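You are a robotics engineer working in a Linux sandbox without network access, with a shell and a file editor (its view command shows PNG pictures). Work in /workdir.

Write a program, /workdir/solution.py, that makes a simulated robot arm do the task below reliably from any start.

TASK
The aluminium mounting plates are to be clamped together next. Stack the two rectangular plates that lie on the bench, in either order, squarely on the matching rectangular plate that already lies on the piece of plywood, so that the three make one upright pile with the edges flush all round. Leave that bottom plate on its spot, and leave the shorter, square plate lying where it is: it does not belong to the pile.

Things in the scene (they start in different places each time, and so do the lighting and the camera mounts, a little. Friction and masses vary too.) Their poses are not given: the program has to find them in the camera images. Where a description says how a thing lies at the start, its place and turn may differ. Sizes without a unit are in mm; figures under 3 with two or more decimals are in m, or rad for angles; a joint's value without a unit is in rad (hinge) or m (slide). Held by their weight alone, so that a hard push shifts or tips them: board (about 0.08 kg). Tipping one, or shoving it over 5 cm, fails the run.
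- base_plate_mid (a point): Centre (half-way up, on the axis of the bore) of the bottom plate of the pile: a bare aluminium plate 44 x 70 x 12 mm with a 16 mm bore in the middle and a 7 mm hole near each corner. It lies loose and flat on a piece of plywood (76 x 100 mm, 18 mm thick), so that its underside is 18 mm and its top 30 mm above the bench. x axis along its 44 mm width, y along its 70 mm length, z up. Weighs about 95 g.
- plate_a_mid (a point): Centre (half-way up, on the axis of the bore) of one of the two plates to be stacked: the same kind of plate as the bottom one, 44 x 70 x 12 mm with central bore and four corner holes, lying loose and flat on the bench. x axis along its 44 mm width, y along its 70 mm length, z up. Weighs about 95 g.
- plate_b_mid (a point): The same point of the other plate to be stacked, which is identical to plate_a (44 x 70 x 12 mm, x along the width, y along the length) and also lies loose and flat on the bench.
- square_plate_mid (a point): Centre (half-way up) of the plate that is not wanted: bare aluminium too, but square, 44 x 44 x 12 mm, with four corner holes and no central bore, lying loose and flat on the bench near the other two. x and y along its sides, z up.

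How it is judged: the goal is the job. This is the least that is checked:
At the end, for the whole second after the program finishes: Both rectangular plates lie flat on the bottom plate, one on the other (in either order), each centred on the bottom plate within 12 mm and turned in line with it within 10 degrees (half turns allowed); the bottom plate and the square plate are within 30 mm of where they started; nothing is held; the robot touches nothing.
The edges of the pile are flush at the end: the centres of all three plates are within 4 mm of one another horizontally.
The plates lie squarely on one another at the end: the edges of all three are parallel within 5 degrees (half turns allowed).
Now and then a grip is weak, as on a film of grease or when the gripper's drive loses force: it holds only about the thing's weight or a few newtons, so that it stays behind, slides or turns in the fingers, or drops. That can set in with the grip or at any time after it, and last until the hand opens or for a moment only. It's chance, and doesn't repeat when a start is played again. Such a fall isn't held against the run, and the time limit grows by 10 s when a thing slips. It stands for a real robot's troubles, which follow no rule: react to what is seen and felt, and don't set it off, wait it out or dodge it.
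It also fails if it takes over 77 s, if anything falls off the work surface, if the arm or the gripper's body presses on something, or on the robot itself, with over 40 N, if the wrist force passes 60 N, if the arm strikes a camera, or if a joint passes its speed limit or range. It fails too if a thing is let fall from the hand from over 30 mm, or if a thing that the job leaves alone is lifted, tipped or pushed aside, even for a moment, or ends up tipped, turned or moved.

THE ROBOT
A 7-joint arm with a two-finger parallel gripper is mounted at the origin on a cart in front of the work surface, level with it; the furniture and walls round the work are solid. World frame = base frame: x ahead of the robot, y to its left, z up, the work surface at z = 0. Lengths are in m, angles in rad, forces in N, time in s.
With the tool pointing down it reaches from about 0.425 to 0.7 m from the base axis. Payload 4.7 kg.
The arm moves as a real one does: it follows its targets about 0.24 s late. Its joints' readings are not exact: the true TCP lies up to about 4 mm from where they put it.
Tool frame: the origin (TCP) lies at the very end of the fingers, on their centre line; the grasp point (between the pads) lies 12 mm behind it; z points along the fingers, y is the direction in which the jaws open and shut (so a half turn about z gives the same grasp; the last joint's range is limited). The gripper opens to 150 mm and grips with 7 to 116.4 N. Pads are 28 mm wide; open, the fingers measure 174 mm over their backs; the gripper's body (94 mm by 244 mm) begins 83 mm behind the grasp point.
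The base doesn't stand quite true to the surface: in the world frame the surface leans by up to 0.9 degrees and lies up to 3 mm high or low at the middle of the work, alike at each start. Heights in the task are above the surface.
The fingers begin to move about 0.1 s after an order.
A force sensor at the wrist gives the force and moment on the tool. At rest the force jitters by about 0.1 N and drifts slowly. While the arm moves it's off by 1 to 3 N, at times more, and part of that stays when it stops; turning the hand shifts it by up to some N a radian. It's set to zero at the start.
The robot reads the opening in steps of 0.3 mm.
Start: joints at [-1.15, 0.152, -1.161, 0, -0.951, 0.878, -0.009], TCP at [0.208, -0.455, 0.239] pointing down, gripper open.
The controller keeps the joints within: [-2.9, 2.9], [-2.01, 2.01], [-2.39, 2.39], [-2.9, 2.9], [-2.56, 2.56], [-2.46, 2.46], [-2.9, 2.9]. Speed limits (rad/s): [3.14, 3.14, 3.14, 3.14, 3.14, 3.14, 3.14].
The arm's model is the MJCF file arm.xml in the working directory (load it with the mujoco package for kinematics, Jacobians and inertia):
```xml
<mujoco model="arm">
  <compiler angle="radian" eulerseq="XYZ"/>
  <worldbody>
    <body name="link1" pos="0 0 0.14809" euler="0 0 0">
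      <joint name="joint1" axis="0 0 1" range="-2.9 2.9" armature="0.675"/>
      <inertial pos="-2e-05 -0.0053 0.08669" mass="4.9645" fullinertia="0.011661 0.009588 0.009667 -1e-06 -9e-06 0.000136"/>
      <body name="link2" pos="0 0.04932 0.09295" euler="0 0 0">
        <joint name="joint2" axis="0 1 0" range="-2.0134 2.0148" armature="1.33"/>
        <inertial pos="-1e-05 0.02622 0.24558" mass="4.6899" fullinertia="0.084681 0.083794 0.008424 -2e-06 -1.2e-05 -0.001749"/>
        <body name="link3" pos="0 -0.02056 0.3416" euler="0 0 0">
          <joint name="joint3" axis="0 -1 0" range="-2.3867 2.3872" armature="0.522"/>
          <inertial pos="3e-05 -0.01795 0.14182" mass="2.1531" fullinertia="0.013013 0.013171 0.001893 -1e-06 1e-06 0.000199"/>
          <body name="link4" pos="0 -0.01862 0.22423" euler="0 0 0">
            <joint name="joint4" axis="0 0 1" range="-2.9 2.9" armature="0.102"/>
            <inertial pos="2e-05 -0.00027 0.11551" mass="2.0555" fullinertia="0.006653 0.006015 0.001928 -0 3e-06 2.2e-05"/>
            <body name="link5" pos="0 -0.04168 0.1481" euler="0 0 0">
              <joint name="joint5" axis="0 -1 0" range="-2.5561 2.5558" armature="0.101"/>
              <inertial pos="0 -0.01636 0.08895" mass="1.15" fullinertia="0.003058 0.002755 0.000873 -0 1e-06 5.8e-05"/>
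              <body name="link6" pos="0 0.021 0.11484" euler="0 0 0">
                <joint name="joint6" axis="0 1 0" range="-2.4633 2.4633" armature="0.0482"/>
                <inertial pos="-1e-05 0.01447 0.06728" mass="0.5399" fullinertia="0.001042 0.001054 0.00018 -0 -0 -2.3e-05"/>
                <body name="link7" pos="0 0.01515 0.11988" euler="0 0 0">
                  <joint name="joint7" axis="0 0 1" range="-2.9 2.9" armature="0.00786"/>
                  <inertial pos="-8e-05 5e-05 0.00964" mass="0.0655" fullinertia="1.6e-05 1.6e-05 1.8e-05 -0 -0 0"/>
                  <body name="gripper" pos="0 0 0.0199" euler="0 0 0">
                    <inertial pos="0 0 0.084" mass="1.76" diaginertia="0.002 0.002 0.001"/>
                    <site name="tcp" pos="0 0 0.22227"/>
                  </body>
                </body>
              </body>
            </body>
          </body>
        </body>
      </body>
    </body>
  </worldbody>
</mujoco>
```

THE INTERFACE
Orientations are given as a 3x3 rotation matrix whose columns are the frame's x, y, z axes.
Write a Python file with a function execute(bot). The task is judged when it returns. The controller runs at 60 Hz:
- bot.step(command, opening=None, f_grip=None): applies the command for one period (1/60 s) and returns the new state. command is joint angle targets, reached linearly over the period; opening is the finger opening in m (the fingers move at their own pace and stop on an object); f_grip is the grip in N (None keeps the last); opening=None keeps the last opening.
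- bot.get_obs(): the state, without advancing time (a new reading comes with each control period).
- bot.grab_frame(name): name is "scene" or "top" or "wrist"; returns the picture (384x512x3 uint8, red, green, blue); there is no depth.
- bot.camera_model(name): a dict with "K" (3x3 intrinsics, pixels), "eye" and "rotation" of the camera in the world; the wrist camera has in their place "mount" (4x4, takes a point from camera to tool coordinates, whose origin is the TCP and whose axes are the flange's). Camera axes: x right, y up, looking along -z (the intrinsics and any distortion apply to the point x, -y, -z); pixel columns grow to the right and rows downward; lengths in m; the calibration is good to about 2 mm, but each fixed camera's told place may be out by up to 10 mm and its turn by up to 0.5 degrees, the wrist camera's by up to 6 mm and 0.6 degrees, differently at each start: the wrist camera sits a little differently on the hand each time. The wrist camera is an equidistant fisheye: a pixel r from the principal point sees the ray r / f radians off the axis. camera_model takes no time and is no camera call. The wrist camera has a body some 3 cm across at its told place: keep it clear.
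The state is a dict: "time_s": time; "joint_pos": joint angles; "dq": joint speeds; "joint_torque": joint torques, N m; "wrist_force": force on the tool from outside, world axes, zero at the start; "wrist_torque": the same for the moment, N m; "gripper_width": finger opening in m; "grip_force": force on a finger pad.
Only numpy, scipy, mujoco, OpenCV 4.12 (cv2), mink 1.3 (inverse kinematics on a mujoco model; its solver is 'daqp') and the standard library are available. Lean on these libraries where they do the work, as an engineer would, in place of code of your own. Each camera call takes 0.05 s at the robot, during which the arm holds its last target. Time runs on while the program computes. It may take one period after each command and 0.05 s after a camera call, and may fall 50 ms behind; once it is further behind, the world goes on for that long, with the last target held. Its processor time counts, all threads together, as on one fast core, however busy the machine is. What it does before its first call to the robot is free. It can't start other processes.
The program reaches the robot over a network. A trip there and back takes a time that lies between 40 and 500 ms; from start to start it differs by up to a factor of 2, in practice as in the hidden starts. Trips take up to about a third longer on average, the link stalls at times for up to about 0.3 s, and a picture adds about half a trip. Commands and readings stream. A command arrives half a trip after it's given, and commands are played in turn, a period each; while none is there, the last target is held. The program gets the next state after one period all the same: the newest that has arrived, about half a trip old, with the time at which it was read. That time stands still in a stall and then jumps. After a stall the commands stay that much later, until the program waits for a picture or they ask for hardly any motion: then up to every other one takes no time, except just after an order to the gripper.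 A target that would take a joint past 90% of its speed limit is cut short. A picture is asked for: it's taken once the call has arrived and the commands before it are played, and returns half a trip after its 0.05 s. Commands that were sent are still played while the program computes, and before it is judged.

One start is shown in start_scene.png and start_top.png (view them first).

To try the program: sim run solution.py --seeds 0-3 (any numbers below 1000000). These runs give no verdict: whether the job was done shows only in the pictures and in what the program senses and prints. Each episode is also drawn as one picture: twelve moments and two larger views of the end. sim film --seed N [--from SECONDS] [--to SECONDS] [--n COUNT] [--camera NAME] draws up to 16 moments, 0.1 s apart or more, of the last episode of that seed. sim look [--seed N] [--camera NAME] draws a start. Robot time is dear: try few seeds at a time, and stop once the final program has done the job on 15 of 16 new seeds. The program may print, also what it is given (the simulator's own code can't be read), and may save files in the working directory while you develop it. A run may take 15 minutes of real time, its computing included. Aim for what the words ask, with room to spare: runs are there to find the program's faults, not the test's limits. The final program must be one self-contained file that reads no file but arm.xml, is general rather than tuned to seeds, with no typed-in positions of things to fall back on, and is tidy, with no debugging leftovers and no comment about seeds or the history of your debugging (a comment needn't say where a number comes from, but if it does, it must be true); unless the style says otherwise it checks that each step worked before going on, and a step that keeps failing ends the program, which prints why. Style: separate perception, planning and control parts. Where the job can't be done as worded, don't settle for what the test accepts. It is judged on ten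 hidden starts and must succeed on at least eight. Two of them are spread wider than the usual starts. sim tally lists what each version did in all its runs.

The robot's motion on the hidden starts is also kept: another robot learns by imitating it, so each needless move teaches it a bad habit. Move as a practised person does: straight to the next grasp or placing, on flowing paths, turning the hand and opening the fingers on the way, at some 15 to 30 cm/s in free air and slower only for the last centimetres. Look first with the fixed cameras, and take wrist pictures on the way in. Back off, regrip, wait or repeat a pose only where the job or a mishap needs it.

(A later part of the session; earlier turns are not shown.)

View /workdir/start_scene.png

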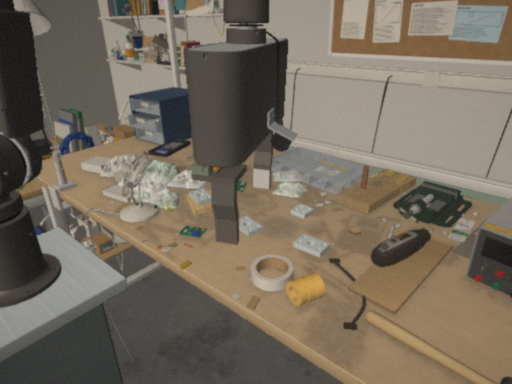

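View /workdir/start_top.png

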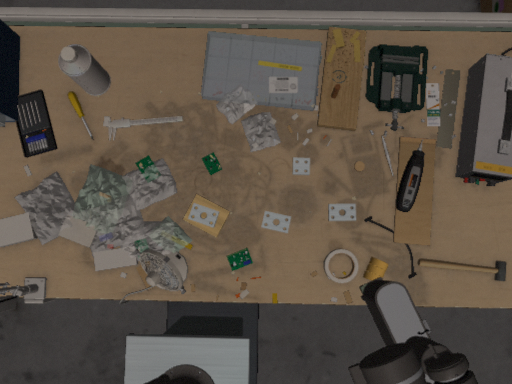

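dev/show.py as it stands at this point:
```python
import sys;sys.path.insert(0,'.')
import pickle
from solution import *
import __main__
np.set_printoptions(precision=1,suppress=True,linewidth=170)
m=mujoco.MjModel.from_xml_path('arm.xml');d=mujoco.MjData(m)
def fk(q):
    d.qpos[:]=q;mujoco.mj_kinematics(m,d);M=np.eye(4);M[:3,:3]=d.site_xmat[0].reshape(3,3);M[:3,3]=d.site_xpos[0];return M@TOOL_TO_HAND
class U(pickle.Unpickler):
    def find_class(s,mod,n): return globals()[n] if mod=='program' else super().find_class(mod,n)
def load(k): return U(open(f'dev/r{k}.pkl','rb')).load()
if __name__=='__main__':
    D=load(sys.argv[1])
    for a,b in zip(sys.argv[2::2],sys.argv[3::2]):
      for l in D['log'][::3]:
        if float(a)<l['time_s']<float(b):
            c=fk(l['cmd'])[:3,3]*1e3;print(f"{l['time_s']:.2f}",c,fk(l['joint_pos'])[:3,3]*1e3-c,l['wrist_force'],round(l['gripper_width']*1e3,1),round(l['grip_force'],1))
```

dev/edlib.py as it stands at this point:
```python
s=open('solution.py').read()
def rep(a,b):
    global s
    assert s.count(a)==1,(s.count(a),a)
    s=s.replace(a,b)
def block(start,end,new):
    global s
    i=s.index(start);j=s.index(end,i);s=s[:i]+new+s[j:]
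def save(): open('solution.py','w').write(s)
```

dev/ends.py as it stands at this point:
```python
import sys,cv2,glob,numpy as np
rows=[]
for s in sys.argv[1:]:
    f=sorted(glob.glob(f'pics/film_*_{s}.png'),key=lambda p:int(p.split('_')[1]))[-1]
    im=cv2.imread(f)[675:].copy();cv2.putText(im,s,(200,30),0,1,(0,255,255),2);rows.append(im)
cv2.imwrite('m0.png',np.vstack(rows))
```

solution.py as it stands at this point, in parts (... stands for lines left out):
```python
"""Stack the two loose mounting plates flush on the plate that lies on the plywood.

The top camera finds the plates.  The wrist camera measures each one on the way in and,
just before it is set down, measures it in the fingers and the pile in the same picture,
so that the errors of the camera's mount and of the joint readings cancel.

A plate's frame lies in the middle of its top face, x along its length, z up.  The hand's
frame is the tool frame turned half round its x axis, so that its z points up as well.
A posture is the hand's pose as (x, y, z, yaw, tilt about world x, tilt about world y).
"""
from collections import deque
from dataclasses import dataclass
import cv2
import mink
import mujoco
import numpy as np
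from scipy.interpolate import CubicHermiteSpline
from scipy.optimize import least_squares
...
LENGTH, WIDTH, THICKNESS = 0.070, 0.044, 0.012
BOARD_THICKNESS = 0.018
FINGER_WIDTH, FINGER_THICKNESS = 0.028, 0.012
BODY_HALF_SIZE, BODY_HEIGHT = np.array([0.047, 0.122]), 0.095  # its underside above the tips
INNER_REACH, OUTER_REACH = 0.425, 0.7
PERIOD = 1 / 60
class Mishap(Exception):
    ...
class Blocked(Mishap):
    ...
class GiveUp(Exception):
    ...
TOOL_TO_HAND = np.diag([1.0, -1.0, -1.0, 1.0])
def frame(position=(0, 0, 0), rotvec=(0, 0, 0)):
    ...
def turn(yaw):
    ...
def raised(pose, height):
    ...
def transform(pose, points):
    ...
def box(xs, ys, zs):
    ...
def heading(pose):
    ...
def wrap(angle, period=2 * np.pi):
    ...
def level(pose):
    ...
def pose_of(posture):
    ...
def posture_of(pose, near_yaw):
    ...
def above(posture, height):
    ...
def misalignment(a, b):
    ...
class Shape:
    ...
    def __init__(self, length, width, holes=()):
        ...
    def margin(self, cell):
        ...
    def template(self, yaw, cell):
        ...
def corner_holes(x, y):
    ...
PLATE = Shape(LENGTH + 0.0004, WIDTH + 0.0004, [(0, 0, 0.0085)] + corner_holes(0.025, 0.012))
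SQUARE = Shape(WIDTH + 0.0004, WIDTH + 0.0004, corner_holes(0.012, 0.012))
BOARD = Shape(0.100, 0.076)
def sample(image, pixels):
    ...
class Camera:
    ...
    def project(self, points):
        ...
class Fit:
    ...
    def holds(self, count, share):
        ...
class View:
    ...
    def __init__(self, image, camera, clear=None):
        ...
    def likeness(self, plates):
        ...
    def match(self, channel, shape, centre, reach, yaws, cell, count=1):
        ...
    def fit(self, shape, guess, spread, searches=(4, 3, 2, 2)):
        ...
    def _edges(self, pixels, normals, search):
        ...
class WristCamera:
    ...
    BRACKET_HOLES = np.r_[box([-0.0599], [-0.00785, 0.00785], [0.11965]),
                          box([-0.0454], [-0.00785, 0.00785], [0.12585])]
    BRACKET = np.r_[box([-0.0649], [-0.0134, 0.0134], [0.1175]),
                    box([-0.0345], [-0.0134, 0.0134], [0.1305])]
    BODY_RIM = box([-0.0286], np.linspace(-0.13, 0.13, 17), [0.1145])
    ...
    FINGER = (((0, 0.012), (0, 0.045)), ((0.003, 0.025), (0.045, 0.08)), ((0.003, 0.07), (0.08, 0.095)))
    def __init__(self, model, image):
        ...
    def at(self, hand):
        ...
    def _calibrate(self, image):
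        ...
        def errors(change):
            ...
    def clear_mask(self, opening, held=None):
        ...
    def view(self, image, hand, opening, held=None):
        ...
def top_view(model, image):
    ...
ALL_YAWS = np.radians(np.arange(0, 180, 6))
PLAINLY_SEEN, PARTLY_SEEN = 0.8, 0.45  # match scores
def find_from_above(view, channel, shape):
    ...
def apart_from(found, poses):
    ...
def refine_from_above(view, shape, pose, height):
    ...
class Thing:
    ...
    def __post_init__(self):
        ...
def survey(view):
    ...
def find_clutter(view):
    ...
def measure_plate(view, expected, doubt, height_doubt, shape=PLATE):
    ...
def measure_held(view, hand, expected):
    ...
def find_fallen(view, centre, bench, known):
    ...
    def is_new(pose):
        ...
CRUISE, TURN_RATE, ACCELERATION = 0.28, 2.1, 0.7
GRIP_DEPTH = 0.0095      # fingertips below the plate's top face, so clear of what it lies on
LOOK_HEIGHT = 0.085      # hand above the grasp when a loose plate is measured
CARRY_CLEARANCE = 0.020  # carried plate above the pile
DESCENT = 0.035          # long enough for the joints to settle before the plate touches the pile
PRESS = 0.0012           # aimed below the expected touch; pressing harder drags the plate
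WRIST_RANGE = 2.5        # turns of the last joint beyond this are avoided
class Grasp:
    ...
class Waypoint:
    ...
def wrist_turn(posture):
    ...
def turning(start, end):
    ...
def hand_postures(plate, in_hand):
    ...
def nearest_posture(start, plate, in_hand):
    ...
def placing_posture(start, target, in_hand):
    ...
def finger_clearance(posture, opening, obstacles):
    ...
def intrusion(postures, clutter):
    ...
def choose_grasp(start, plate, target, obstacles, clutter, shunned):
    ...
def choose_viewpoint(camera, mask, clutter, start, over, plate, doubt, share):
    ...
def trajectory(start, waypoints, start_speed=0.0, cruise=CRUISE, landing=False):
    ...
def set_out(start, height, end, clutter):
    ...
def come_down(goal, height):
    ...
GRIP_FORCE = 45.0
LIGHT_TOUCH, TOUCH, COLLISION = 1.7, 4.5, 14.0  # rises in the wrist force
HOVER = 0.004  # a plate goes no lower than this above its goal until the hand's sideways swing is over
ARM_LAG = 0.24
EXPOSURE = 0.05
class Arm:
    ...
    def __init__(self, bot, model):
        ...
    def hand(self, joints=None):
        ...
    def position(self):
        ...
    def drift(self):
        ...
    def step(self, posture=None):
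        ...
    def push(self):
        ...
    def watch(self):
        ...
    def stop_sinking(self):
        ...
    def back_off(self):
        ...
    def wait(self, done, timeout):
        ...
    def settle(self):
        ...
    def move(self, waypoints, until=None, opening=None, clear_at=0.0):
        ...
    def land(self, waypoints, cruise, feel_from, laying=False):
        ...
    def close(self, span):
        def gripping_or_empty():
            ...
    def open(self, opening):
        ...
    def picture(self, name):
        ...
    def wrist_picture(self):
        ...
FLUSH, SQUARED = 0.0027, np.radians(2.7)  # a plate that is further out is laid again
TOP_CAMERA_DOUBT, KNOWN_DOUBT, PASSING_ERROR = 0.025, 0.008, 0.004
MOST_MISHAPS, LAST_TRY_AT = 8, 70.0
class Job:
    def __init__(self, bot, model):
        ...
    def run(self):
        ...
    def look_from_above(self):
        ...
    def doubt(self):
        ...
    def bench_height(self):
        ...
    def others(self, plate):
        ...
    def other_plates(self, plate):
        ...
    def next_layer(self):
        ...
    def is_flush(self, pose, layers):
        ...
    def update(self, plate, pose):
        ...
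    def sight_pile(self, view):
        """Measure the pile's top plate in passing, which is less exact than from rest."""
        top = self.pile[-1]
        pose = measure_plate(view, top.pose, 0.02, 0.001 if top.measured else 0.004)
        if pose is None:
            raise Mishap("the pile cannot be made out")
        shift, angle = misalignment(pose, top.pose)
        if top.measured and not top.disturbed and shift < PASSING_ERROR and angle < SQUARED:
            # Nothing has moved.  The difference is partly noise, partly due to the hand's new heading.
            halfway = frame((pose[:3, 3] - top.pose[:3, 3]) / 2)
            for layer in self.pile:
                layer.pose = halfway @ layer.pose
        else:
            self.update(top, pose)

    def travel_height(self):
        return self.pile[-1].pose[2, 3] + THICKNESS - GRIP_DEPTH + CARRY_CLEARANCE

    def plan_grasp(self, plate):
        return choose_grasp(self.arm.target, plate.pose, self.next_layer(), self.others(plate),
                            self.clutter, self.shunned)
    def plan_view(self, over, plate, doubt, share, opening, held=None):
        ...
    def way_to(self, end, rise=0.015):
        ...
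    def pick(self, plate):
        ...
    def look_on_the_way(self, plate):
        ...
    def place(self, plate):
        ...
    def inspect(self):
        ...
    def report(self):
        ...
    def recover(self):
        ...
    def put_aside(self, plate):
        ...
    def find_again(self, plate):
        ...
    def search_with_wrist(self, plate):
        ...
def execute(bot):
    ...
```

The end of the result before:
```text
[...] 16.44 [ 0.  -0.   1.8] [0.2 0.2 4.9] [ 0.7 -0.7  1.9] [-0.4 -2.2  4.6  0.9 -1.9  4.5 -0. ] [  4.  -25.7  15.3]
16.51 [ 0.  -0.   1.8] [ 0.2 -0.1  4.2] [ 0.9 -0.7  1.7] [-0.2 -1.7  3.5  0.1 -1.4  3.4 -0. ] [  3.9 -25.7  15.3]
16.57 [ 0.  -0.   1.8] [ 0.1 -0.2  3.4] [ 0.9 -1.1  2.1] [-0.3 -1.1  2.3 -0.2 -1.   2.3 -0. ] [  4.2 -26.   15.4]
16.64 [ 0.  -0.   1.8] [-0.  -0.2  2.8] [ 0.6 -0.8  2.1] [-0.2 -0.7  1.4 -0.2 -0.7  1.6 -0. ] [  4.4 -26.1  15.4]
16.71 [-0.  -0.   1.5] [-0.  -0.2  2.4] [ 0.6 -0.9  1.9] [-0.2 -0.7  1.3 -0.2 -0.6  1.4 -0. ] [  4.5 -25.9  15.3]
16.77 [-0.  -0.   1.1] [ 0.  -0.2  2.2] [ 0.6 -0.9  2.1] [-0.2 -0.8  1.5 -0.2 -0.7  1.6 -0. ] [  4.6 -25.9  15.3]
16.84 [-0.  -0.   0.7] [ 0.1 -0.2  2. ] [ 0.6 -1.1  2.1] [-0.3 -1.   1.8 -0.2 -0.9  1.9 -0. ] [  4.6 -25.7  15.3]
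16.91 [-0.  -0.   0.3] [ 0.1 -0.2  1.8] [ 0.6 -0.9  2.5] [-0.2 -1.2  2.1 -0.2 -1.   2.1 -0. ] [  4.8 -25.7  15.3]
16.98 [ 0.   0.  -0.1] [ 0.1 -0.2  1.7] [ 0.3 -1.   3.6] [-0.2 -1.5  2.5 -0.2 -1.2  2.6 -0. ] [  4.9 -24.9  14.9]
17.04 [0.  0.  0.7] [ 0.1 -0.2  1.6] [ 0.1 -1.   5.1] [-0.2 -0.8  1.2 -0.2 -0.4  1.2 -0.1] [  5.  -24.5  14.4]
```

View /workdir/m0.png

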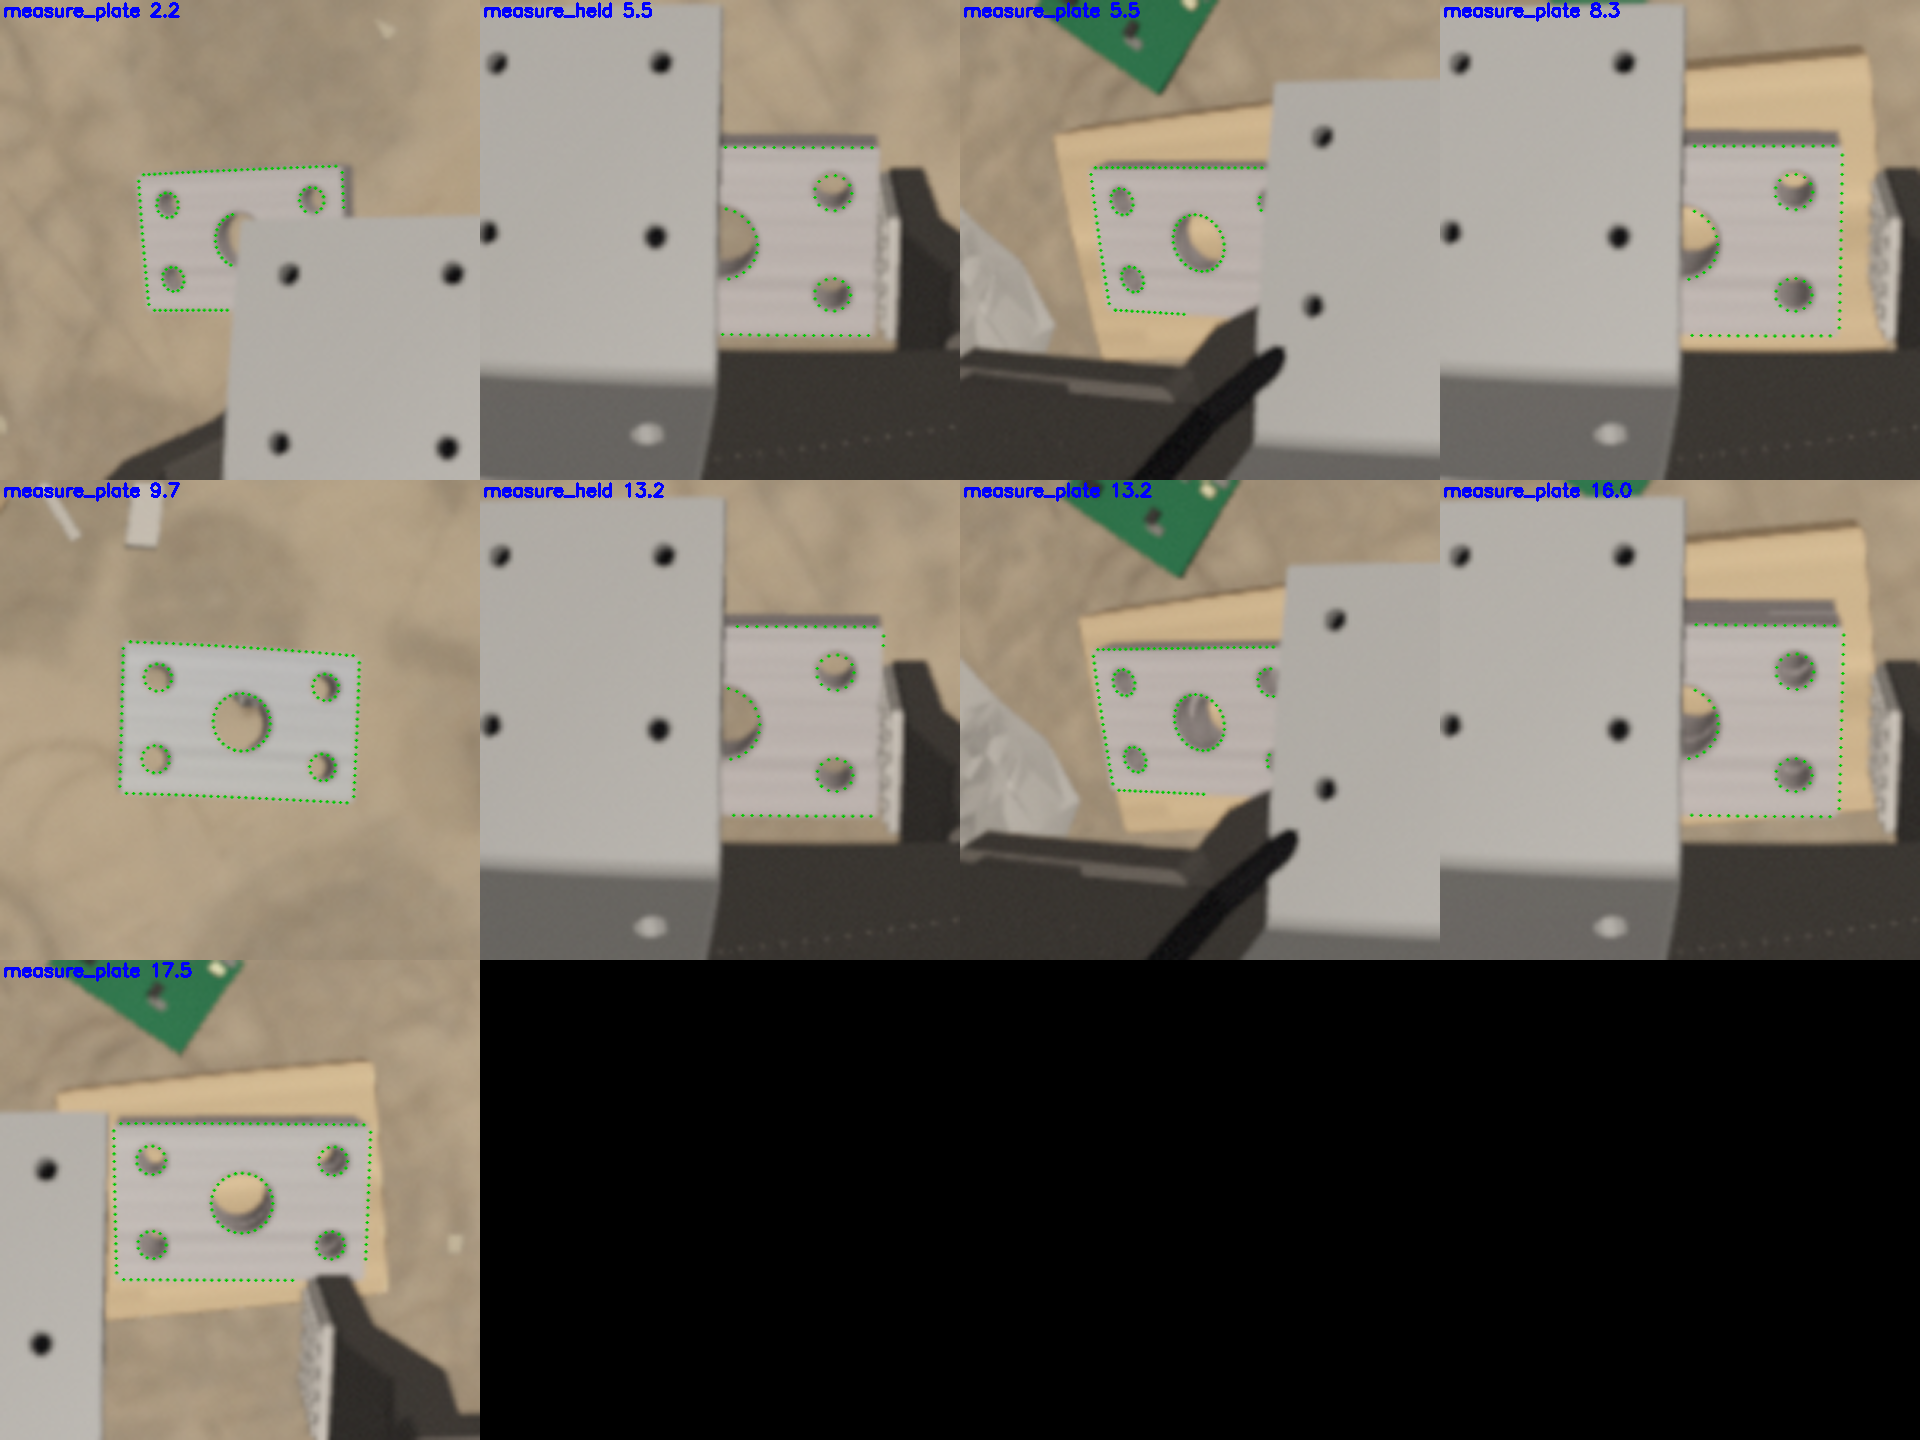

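```bash
cd /workdir && cat > dev/yw.py <<'EOF'
import sys,glob,os;sys.path.insert(0,'dev')
from show import *
np.set_printoptions(precision=2)
for f in sorted(glob.glob('dev/r*.pkl'),key=os.path.getmtime):
    k=f[5:-4]
    try:D=load(k)
    except Exception as e: print(k,e);continue
    im=[i for i in D['im'] if i['n']=='top'][0]['im'];b,l,fx=survey(top_view(D['cams']['top'],im))
    ev=[e for e in D['ev'] if e[5] is not None];dy=[]
    for t in l+[b]:
        c=[e for e in ev if e[0]=='measure_plate' and misalignment(e[5],t.pose)[0]<.025]
        dy.append(np.degrees(wrap(heading(c[0][5])-heading(t.pose),np.pi)) if c else np.nan)
    out=[]
    for a,c in zip(ev,ev[1:]):
        if a[0]=='measure_held' and c[0]=='measure_plate' and c[4][2]==.001:
            lever=(c[5]-a[4][0])[:2,3];d=(c[5]-c[4][0])[:2,3]
            out.append(np.degrees((lever[0]*d[1]-lever[1]*d[0])/(lever@lever)))
    print(k,'wrist-top',np.array(dy),'mean %.2f'%np.nanmean(dy),'| from lever',np.array(out))
EOF
python dev/yw.py
```

```text
489 wrist-top [-0.39 -0.02 -0.34] mean -0.25 | from lever [-0.18]
9722 wrist-top [-0.14 -0.35 -0.58] mean -0.36 | from lever [0.04 0.22]
3865 wrist-top [-0.3  -0.68 -0.62] mean -0.53 | from lever [-0.07]
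3696 wrist-top [0.44 0.56 0.26] mean 0.42 | from lever [0.05]
6482 wrist-top [-0.21  0.53 -0.13] mean 0.06 | from lever [-0.08]
7512 wrist-top [-0.62 -0.49 -0.3 ] mean -0.47 | from lever [0.15]
4554 wrist-top [-0.08 -0.16 -0.6 ] mean -0.28 | from lever [-0.65]
4202 wrist-top [-0.78 -0.53 -0.29] mean -0.53 | from lever [-0.27]
5629 wrist-top [-0.37 -0.58 -0.27] mean -0.41 | from lever [-0.85]
7291 wrist-top [-0.11  0.89  0.01] mean 0.27 | from lever [-0.34]
6124 wrist-top [-0.03 -0.29 -0.23] mean -0.18 | from lever [ 0.21 -0.19 -0.41 -0.34 -0.15]
2039 wrist-top [-0.52   nan -0.2 ] mean -0.36 | from lever [-0.3]
3202 wrist-top [-0.01 -0.02 -0.28] mean -0.10 | from lever [-0.09 -0.3   0.96  0.17]
3715 wrist-top [-0.77 -0.44 -0.58] mean -0.60 | from lever [0.03]
5547 wrist-top [-0.05 -0.08 -0.28] mean -0.14 | from lever [-0.33]
8596 wrist-top [-0.61 -0.41 -0.44] mean -0.48 | from lever [-1.29]
8604 wrist-top [-0.94 -0.75 -1.02] mean -0.90 | from lever [-0.65]
```

```bash
cd /workdir && cat > dev/ed14.py <<'EOF'
from edlib import *
block('''        if top.measured and not top.disturbed and shift''','''    def travel_height''',
'''        if not top.measured or top.disturbed or shift > PASSING_ERROR or angle > SQUARED:
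            self.update(top, pose)

''')
rep('''"""Measure the pile's top plate in passing, which is less exact than from rest."""''',
'''"""Measure the pile's top plate in passing; a pose taken from rest stands unless it has moved."""''')
rep("of the joint readings cancel.","of the joint readings largely cancel.")
save()
EOF
PYTHONPATH=dev python dev/ed14.py && python -m py_compile solution.py && awk 'length>110{print FNR": "length}' solution.py; sim run solution.py --seeds 3000-3003; python dev/ends.py 3000 3001 3002 3003
```

View /workdir/m0.png

```text
seed 3000: ran (18.18 s, 0.33 s of it while the program computed)
  peaks (forces smoothed over 0.04 s; joint_speed as a share of its limit): {'wrist_N': 6.26, 'joint_speed': 0.56}
  printed:
    Stacked: centres within 1.3 mm, edges within 0.4 degrees.
seed 3001: ran (18.07 s, 0.33 s of it while the program computed)
  peaks (forces smoothed over 0.04 s; joint_speed as a share of its limit): {'wrist_N': 7.22, 'joint_speed': 0.43}
  printed:
    Stacked: centres within 0.5 mm, edges within 0.9 degrees.
seed 3002: ran (18.12 s, 0.33 s of it while the program computed)
  peaks (forces smoothed over 0.04 s; joint_speed as a share of its limit): {'wrist_N': 6.72, 'joint_speed': 0.57}
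  printed:
    Stacked: centres within 0.7 mm, edges within 0.3 degrees.
seed 3003: ran (17.74 s, 0.33 s of it while the program computed)
  peaks (forces smoothed over 0.04 s; joint_speed as a share of its limit): {'wrist_N': 15.32, 'joint_speed': 0.52}
  printed:
    Stacked: centres within 2.6 mm, edges within 0.3 degrees.
seed 3000 drawn, picture: /workdir/pics/film_45_3000.png
seed 3001 drawn, picture: /workdir/pics/film_45_3001.png
seed 3002 drawn, picture: /workdir/pics/film_45_3002.png
seed 3003 drawn, picture: /workdir/pics/film_45_3003.png
4 run
```

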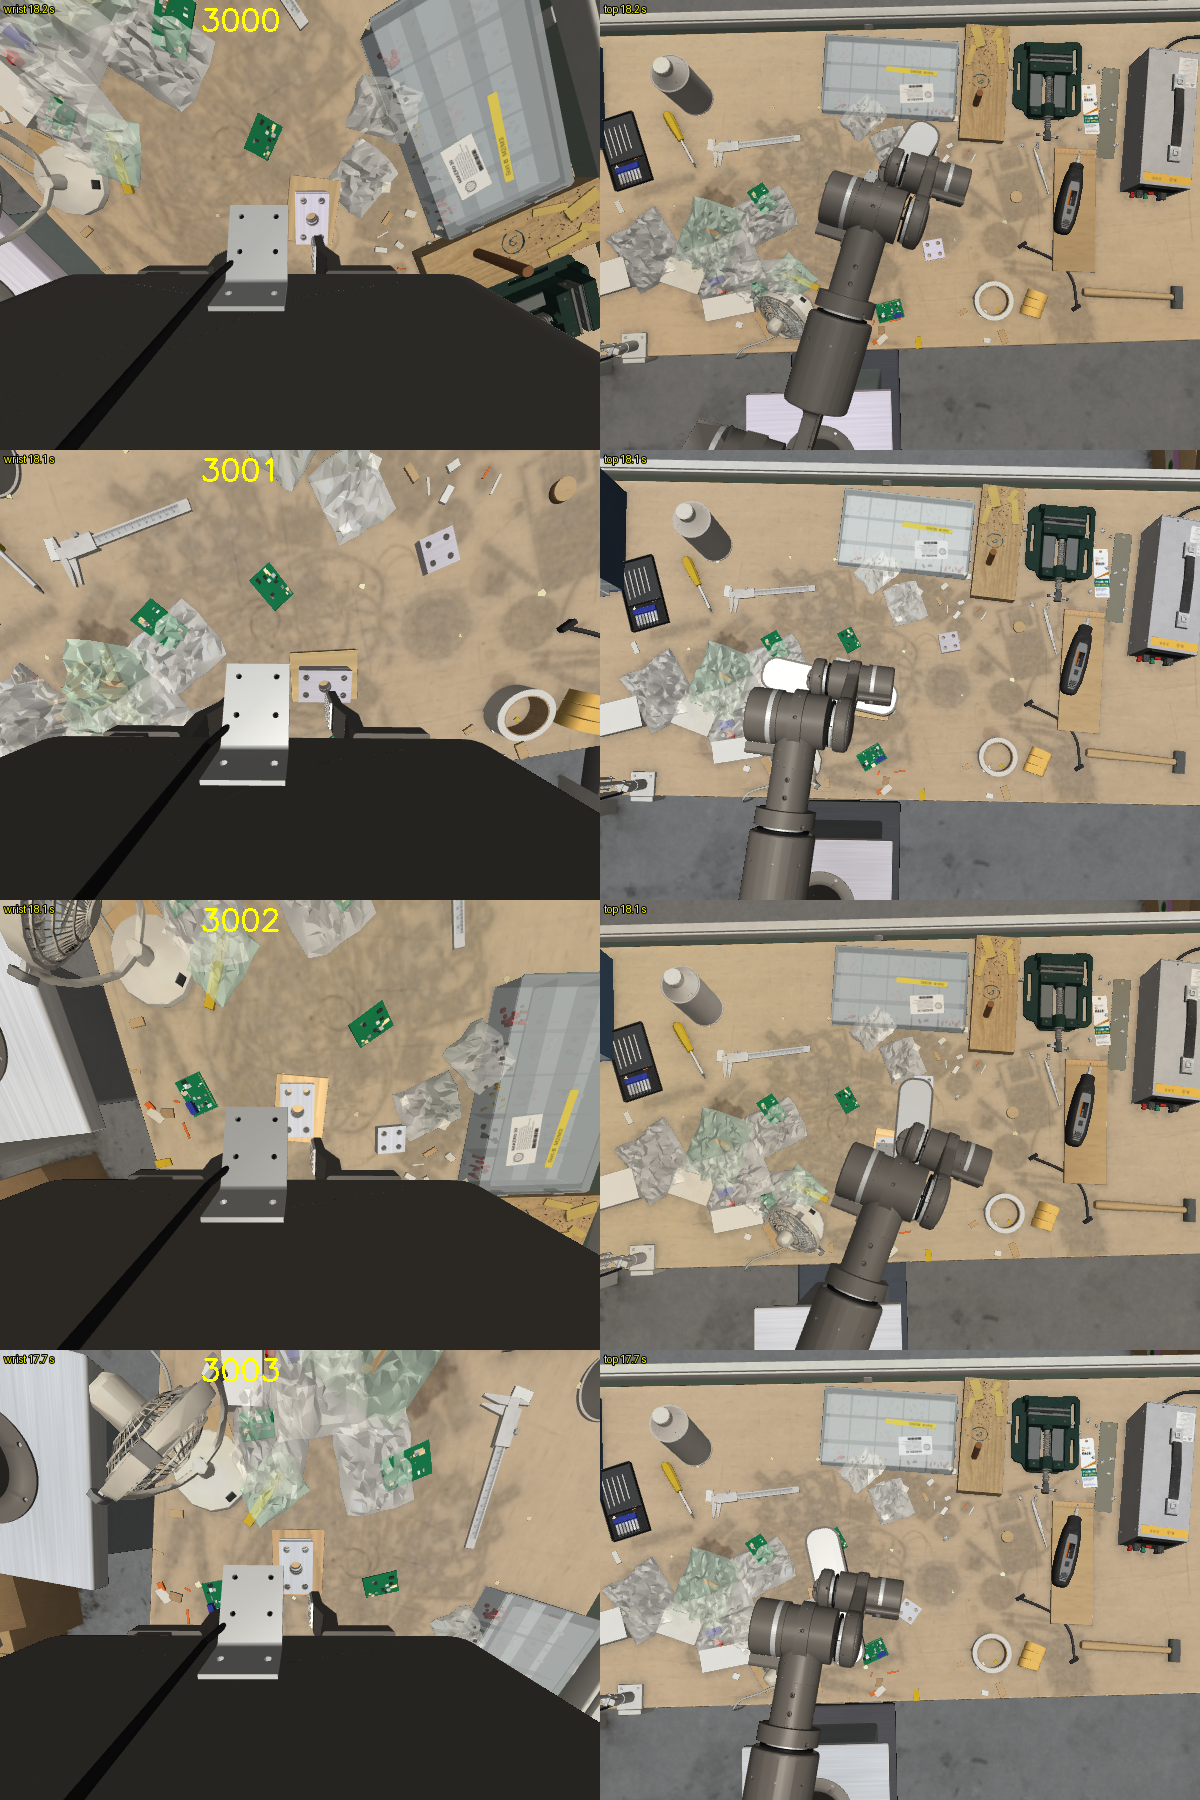

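```bash
cd /workdir && sim run solution.py --seeds 3004-3007; cat > dev/zoom.py <<'EOF'
import sys,cv2,glob,numpy as np
T=[]
for s in sys.argv[1:]:
    f=sorted(glob.glob(f'pics/film_*_{s}.png'),key=lambda p:int(p.split('_')[1]))[-1]
    im=cv2.imread(f)[675:];z=cv2.resize(im[140:280,230:370],(450,450),interpolation=cv2.INTER_CUBIC)
    cv2.putText(z,s,(10,30),0,1,(0,255,255),2);T.append(np.vstack([z,cv2.resize(im[:,600:],(450,338),interpolation=cv2.INTER_AREA)]))
while len(T)%4:T.append(T[0]*0)
cv2.imwrite('m0.png',np.vstack([np.hstack(T[i:i+4]) for i in range(0,len(T),4)]))
EOF
python dev/zoom.py 3000 3001 3002 3003 3004 3005 3006 3007
```

View /workdir/m0.png

```text
seed 3004: ran (17.45 s, 0.35 s of it while the program computed)
  peaks (forces smoothed over 0.04 s; joint_speed as a share of its limit): {'wrist_N': 7.47, 'joint_speed': 0.17}
  printed:
    Stacked: centres within 1.3 mm, edges within 0.1 degrees.
seed 3005: ran (19.81 s, 0.6 s of it while the program computed)
  peaks (forces smoothed over 0.04 s; joint_speed as a share of its limit): {'wrist_N': 11.0, 'joint_speed': 0.59}
  printed:
    8.4 s: the plate did not come to lie flush
    Stacked: centres within 1.7 mm, edges within 0.6 degrees.
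seed 3006: ran (17.98 s, 0.33 s of it while the program computed)
  peaks (forces smoothed over 0.04 s; joint_speed as a share of its limit): {'wrist_N': 6.97, 'joint_speed': 0.26}
  printed:
    Stacked: centres within 1.4 mm, edges within 0.5 degrees.
seed 3007: ran (17.6 s, 0.32 s of it while the program computed)
  peaks (forces smoothed over 0.04 s; joint_speed as a share of its limit): {'wrist_N': 5.73, 'joint_speed': 0.44}
  printed:
    Stacked: centres within 0.7 mm, edges within 0.1 degrees.
seed 3004 drawn, picture: /workdir/pics/film_49_3004.png
seed 3005 drawn, picture: /workdir/pics/film_49_3005.png
seed 3006 drawn, picture: /workdir/pics/film_49_3006.png
seed 3007 drawn, picture: /workdir/pics/film_49_3007.png
4 run
```

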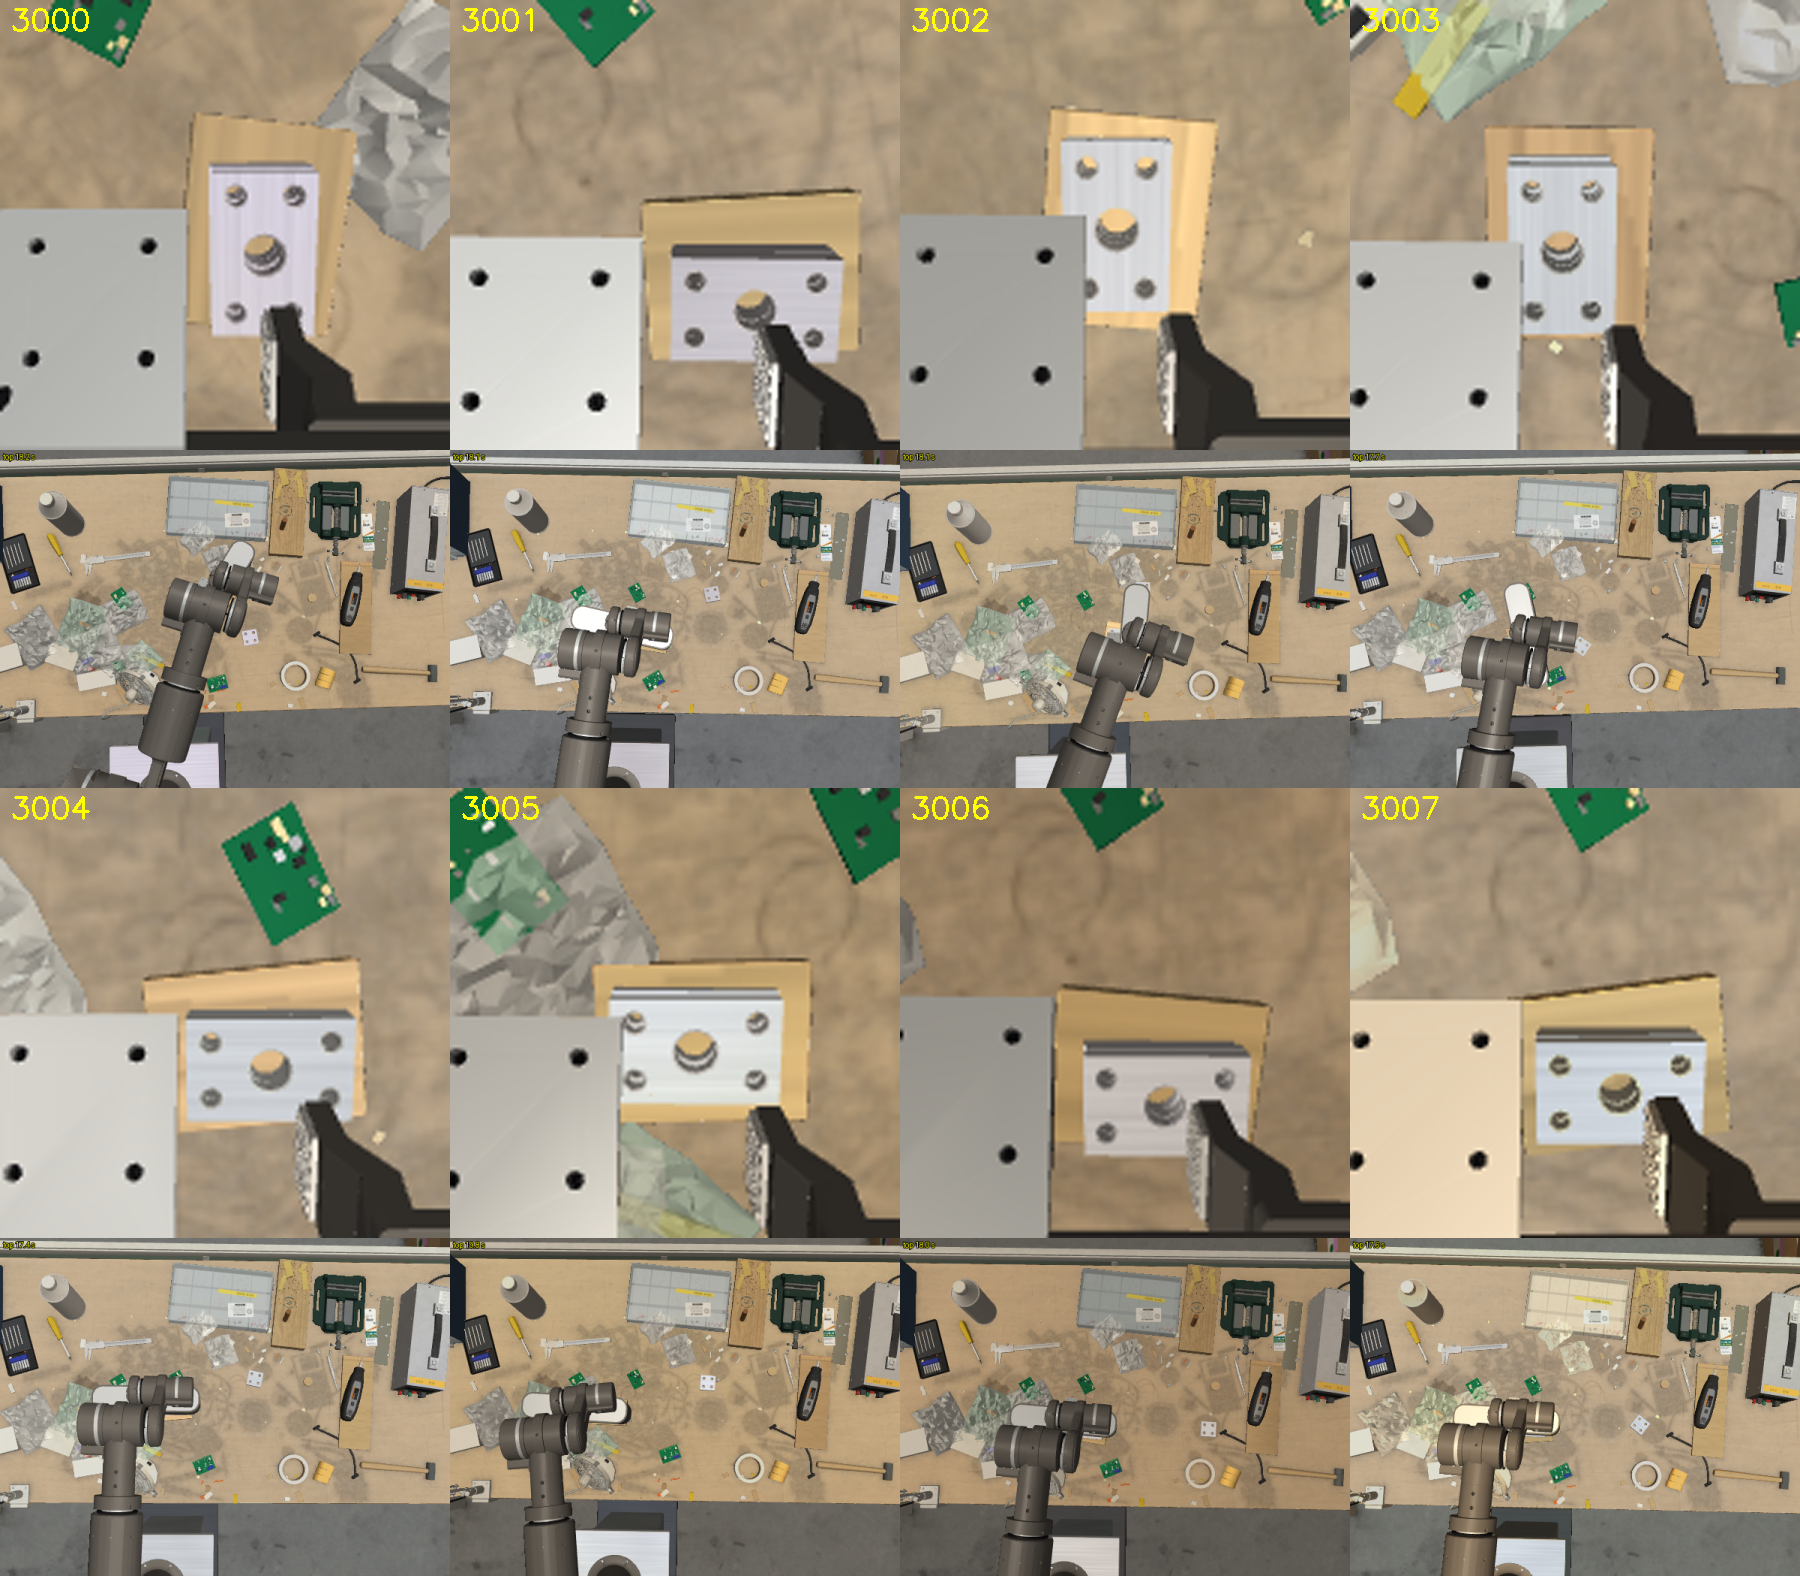

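```bash
cd /workdir && sim run solution.py --seeds 3008-3011 | grep -v drawn
```

```text
seed 3008: ran (18.77 s, 0.35 s of it while the program computed)
  peaks (forces smoothed over 0.04 s; joint_speed as a share of its limit): {'wrist_N': 6.95, 'joint_speed': 0.46}
  printed:
    Stacked: centres within 1.1 mm, edges within 0.2 degrees.
seed 3009: ran (17.42 s, 0.35 s of it while the program computed)
  peaks (forces smoothed over 0.04 s; joint_speed as a share of its limit): {'wrist_N': 7.67, 'joint_speed': 0.32}
  printed:
    Stacked: centres within 1.6 mm, edges within 0.1 degrees.
seed 3010: ran (17.09 s, 0.34 s of it while the program computed)
  peaks (forces smoothed over 0.04 s; joint_speed as a share of its limit): {'wrist_N': 12.83, 'joint_speed': 0.39}
  printed:
    Stacked: centres within 0.7 mm, edges within 0.2 degrees.
seed 3011: ran (18.97 s, 0.36 s of it while the program computed)
  peaks (forces smoothed over 0.04 s; joint_speed as a share of its limit): {'wrist_N': 6.96, 'joint_speed': 0.58}
  printed:
    Stacked: centres within 0.8 mm, edges within 0.3 degrees.
4 run
```

```bash
cd /workdir && sim run solution.py --seeds 3012-3015 | grep -v drawn; python dev/zoom.py 3008 3009 3010 3011 3012 3013 3014 3015; sim tally
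```

View /workdir/m0.png

```text
seed 3012: ran (18.56 s, 0.38 s of it while the program computed)
  peaks (forces smoothed over 0.04 s; joint_speed as a share of its limit): {'wrist_N': 8.24, 'joint_speed': 0.49}
  printed:
    Stacked: centres within 0.9 mm, edges within 0.3 degrees.
seed 3013: ran (18.94 s, 0.33 s of it while the program computed)
  peaks (forces smoothed over 0.04 s; joint_speed as a share of its limit): {'wrist_N': 8.58, 'joint_speed': 0.26}
  printed:
    Stacked: centres within 0.8 mm, edges within 1.3 degrees.
seed 3014: ran (18.17 s, 0.33 s of it while the program computed)
  peaks (forces smoothed over 0.04 s; joint_speed as a share of its limit): {'wrist_N': 6.55, 'joint_speed': 0.26}
  printed:
    Stacked: centres within 0.4 mm, edges within 0.7 degrees.
seed 3015: ran (18.6 s, 0.36 s of it while the program computed)
  peaks (forces smoothed over 0.04 s; joint_speed as a share of its limit): {'wrist_N': 7.73, 'joint_speed': 0.48}
  printed:
    Stacked: centres within 0.7 mm, edges within 0.2 degrees.
4 run
versions 1-5: 10 runs
version 6, devrun.py: 5 runs, on seeds 5-9; peak wrist force 8 N, highest fall 0 mm, largest shift of a thing to be left alone 0 mm
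version 7, devrun.py: 1 runs, on seeds 10; peak wrist force 24 N, highest fall 35 mm, largest shift of a thing to be left alone 0 mm
version 8, devrun.py: 1 runs, on seeds 12; peak wrist force 7 N, highest fall 23 mm, largest shift of a thing to be left alone 0 mm
version 9, devrun.py: 1 runs, on seeds 16; peak wrist force 9 N, highest fall 0 mm, largest shift of a thing to be left alone 0 mm
version 10, devrun.py: 1 runs, on seeds 10; peak wrist force 8 N, highest fall 38 mm, largest shift of a thing to be left alone 0 mm
version 11, solution.py: 12 runs, on seeds 1000-1011; peak wrist force 13 N, highest fall 0 mm, largest shift of a thing to be left alone 0 mm
version 12, devrun.py: 2 runs, on seeds 1009,1011; peak wrist force 10 N, highest fall 0 mm, largest shift of a thing to be left alone 0 mm
version 13, solution.py: 4 runs, on seeds 2000-2003; peak wrist force 16 N, highest fall 3 mm, largest shift of a thing to be left alone 0 mm
version 14, devrun.py: 2 runs, on seeds 2001-2002; peak wrist force 8 N, highest fall 0 mm, largest shift of a thing to be left alone 0 mm
version 15, devrun.py: 1 runs, on seeds 2001; peak wrist force 7 N, highest fall 0 mm, largest shift of a thing to be left alone 0 mm
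version 16, devrun.py: 1 runs, on seeds 2002; peak wrist force 7 N, highest fall 0 mm, largest shift of a thing to be left alone 0 mm
version 17, solution.py as it stands: 16 runs, on seeds 3000-3015; peak wrist force 15 N, highest fall 0 mm, largest shift of a thing to be left alone 0 mm
```

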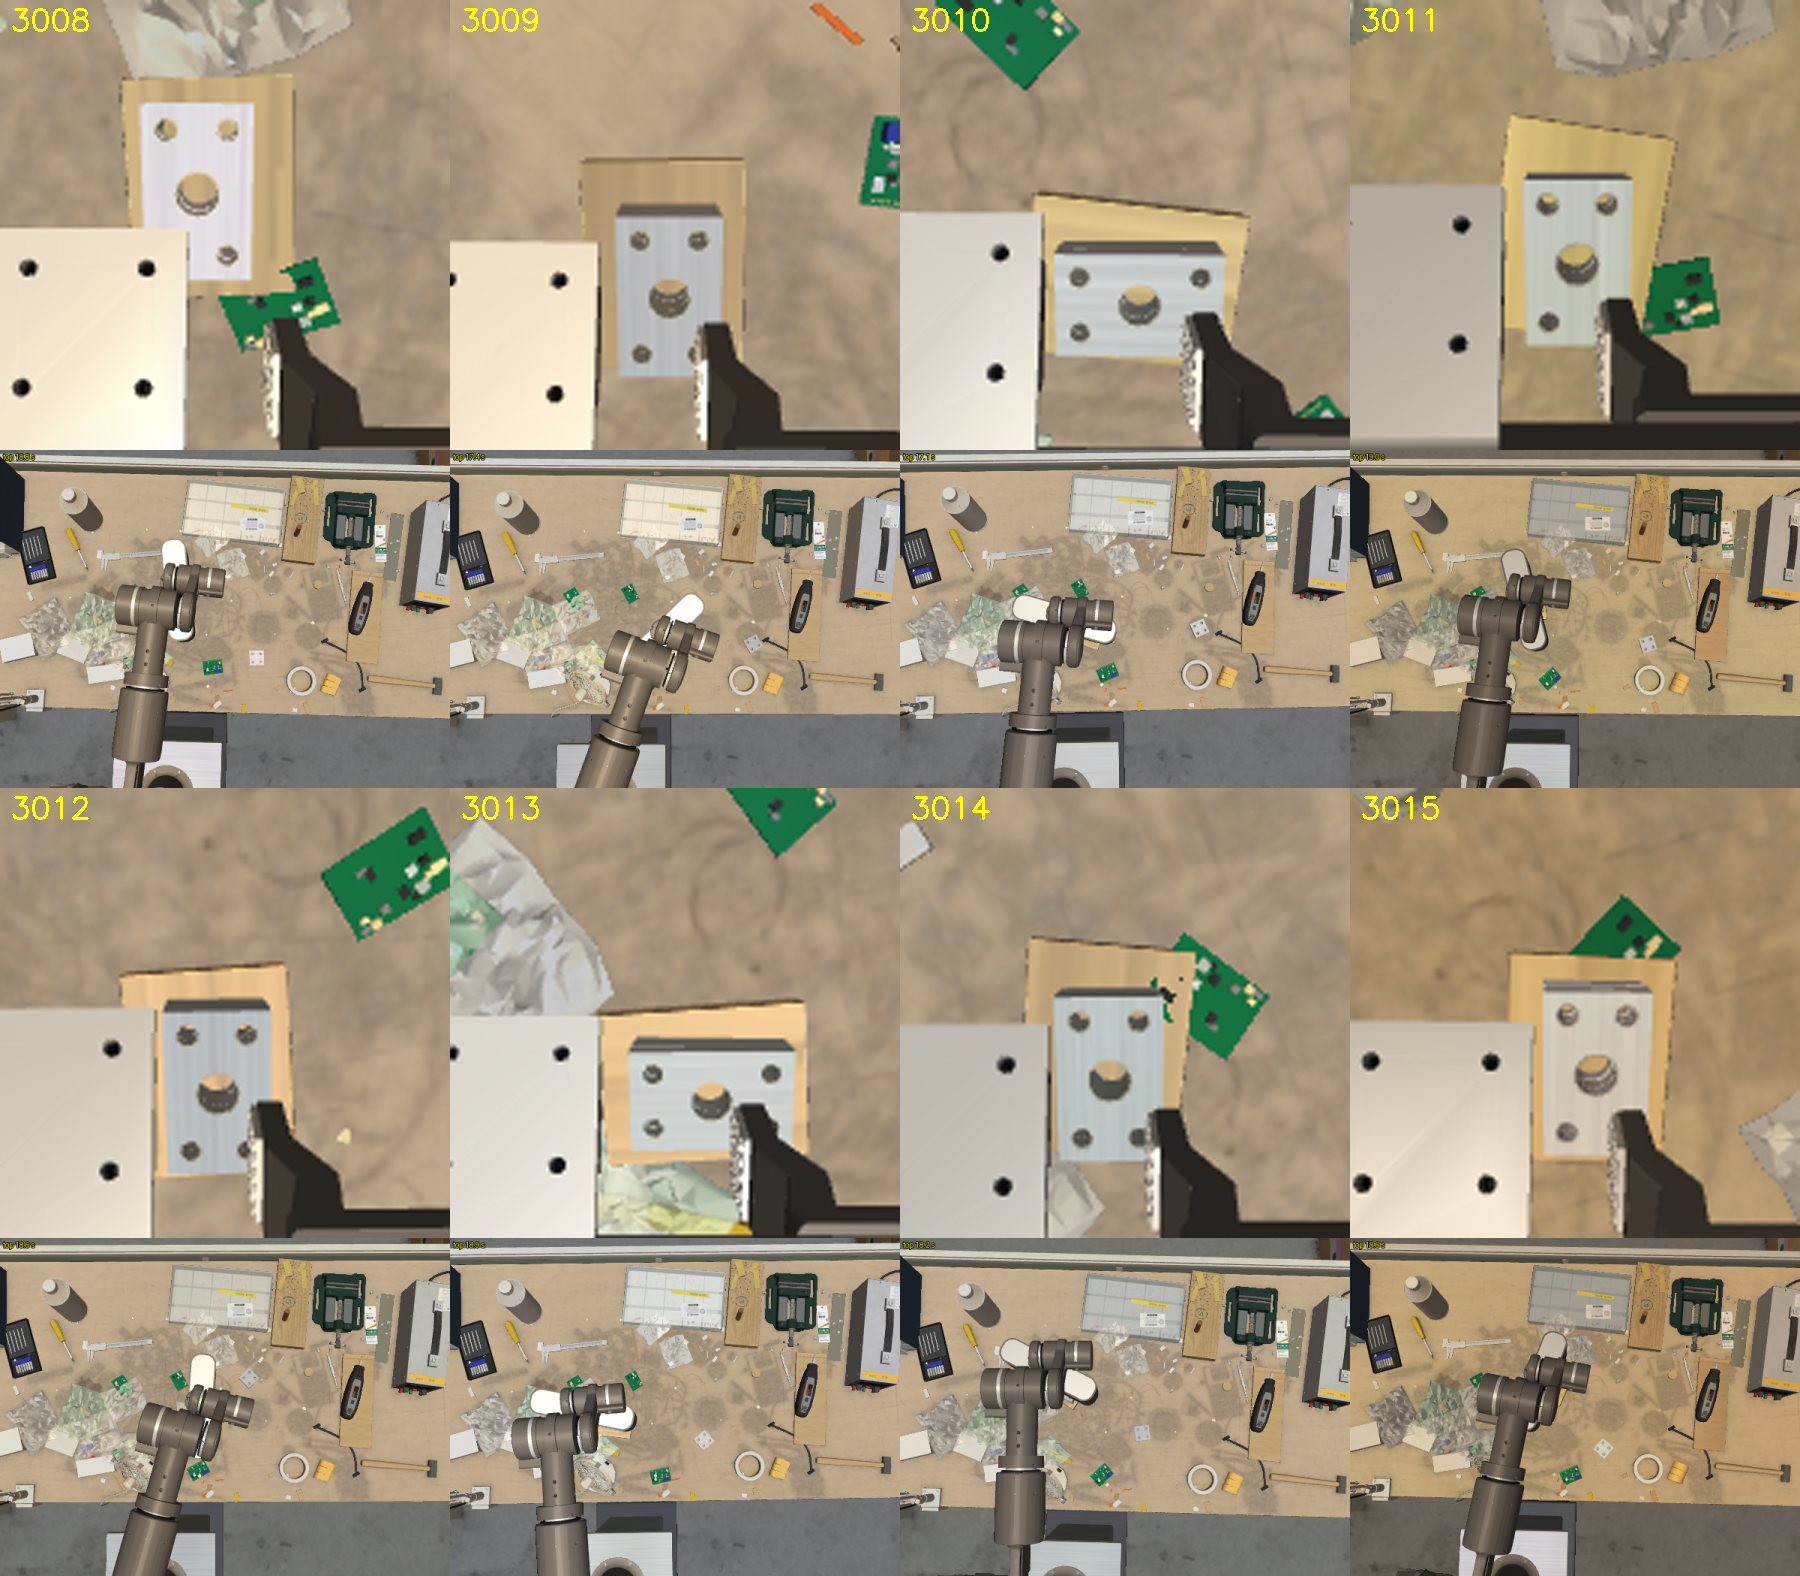

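```bash
cd /workdir && mv probe0.py probe1.py devrun.py m*.png dev/ 2>/dev/null; grep -n -i -E "seed|debug|todo|pickle|open\(\"|imwrite" solution.py; grep -n "^import\|^from" solution.py; wc -l solution.py; ls; sim tally | tail -1
```

```text
11:from collections import deque
12:from dataclasses import dataclass
14:import cv2
15:import mink
16:import mujoco
17:import numpy as np
18:from scipy.interpolate import CubicHermiteSpline
19:from scipy.optimize import least_squares
1054 solution.py
__pycache__
arm.xml
dev
looks
pics
solution.py
start_scene.png
start_top.png
version 17, solution.py as it stands: 16 runs, on seeds 3000-3015; peak wrist force 15 N, highest fall 0 mm, largest shift of a thing to be left alone 0 mm
```

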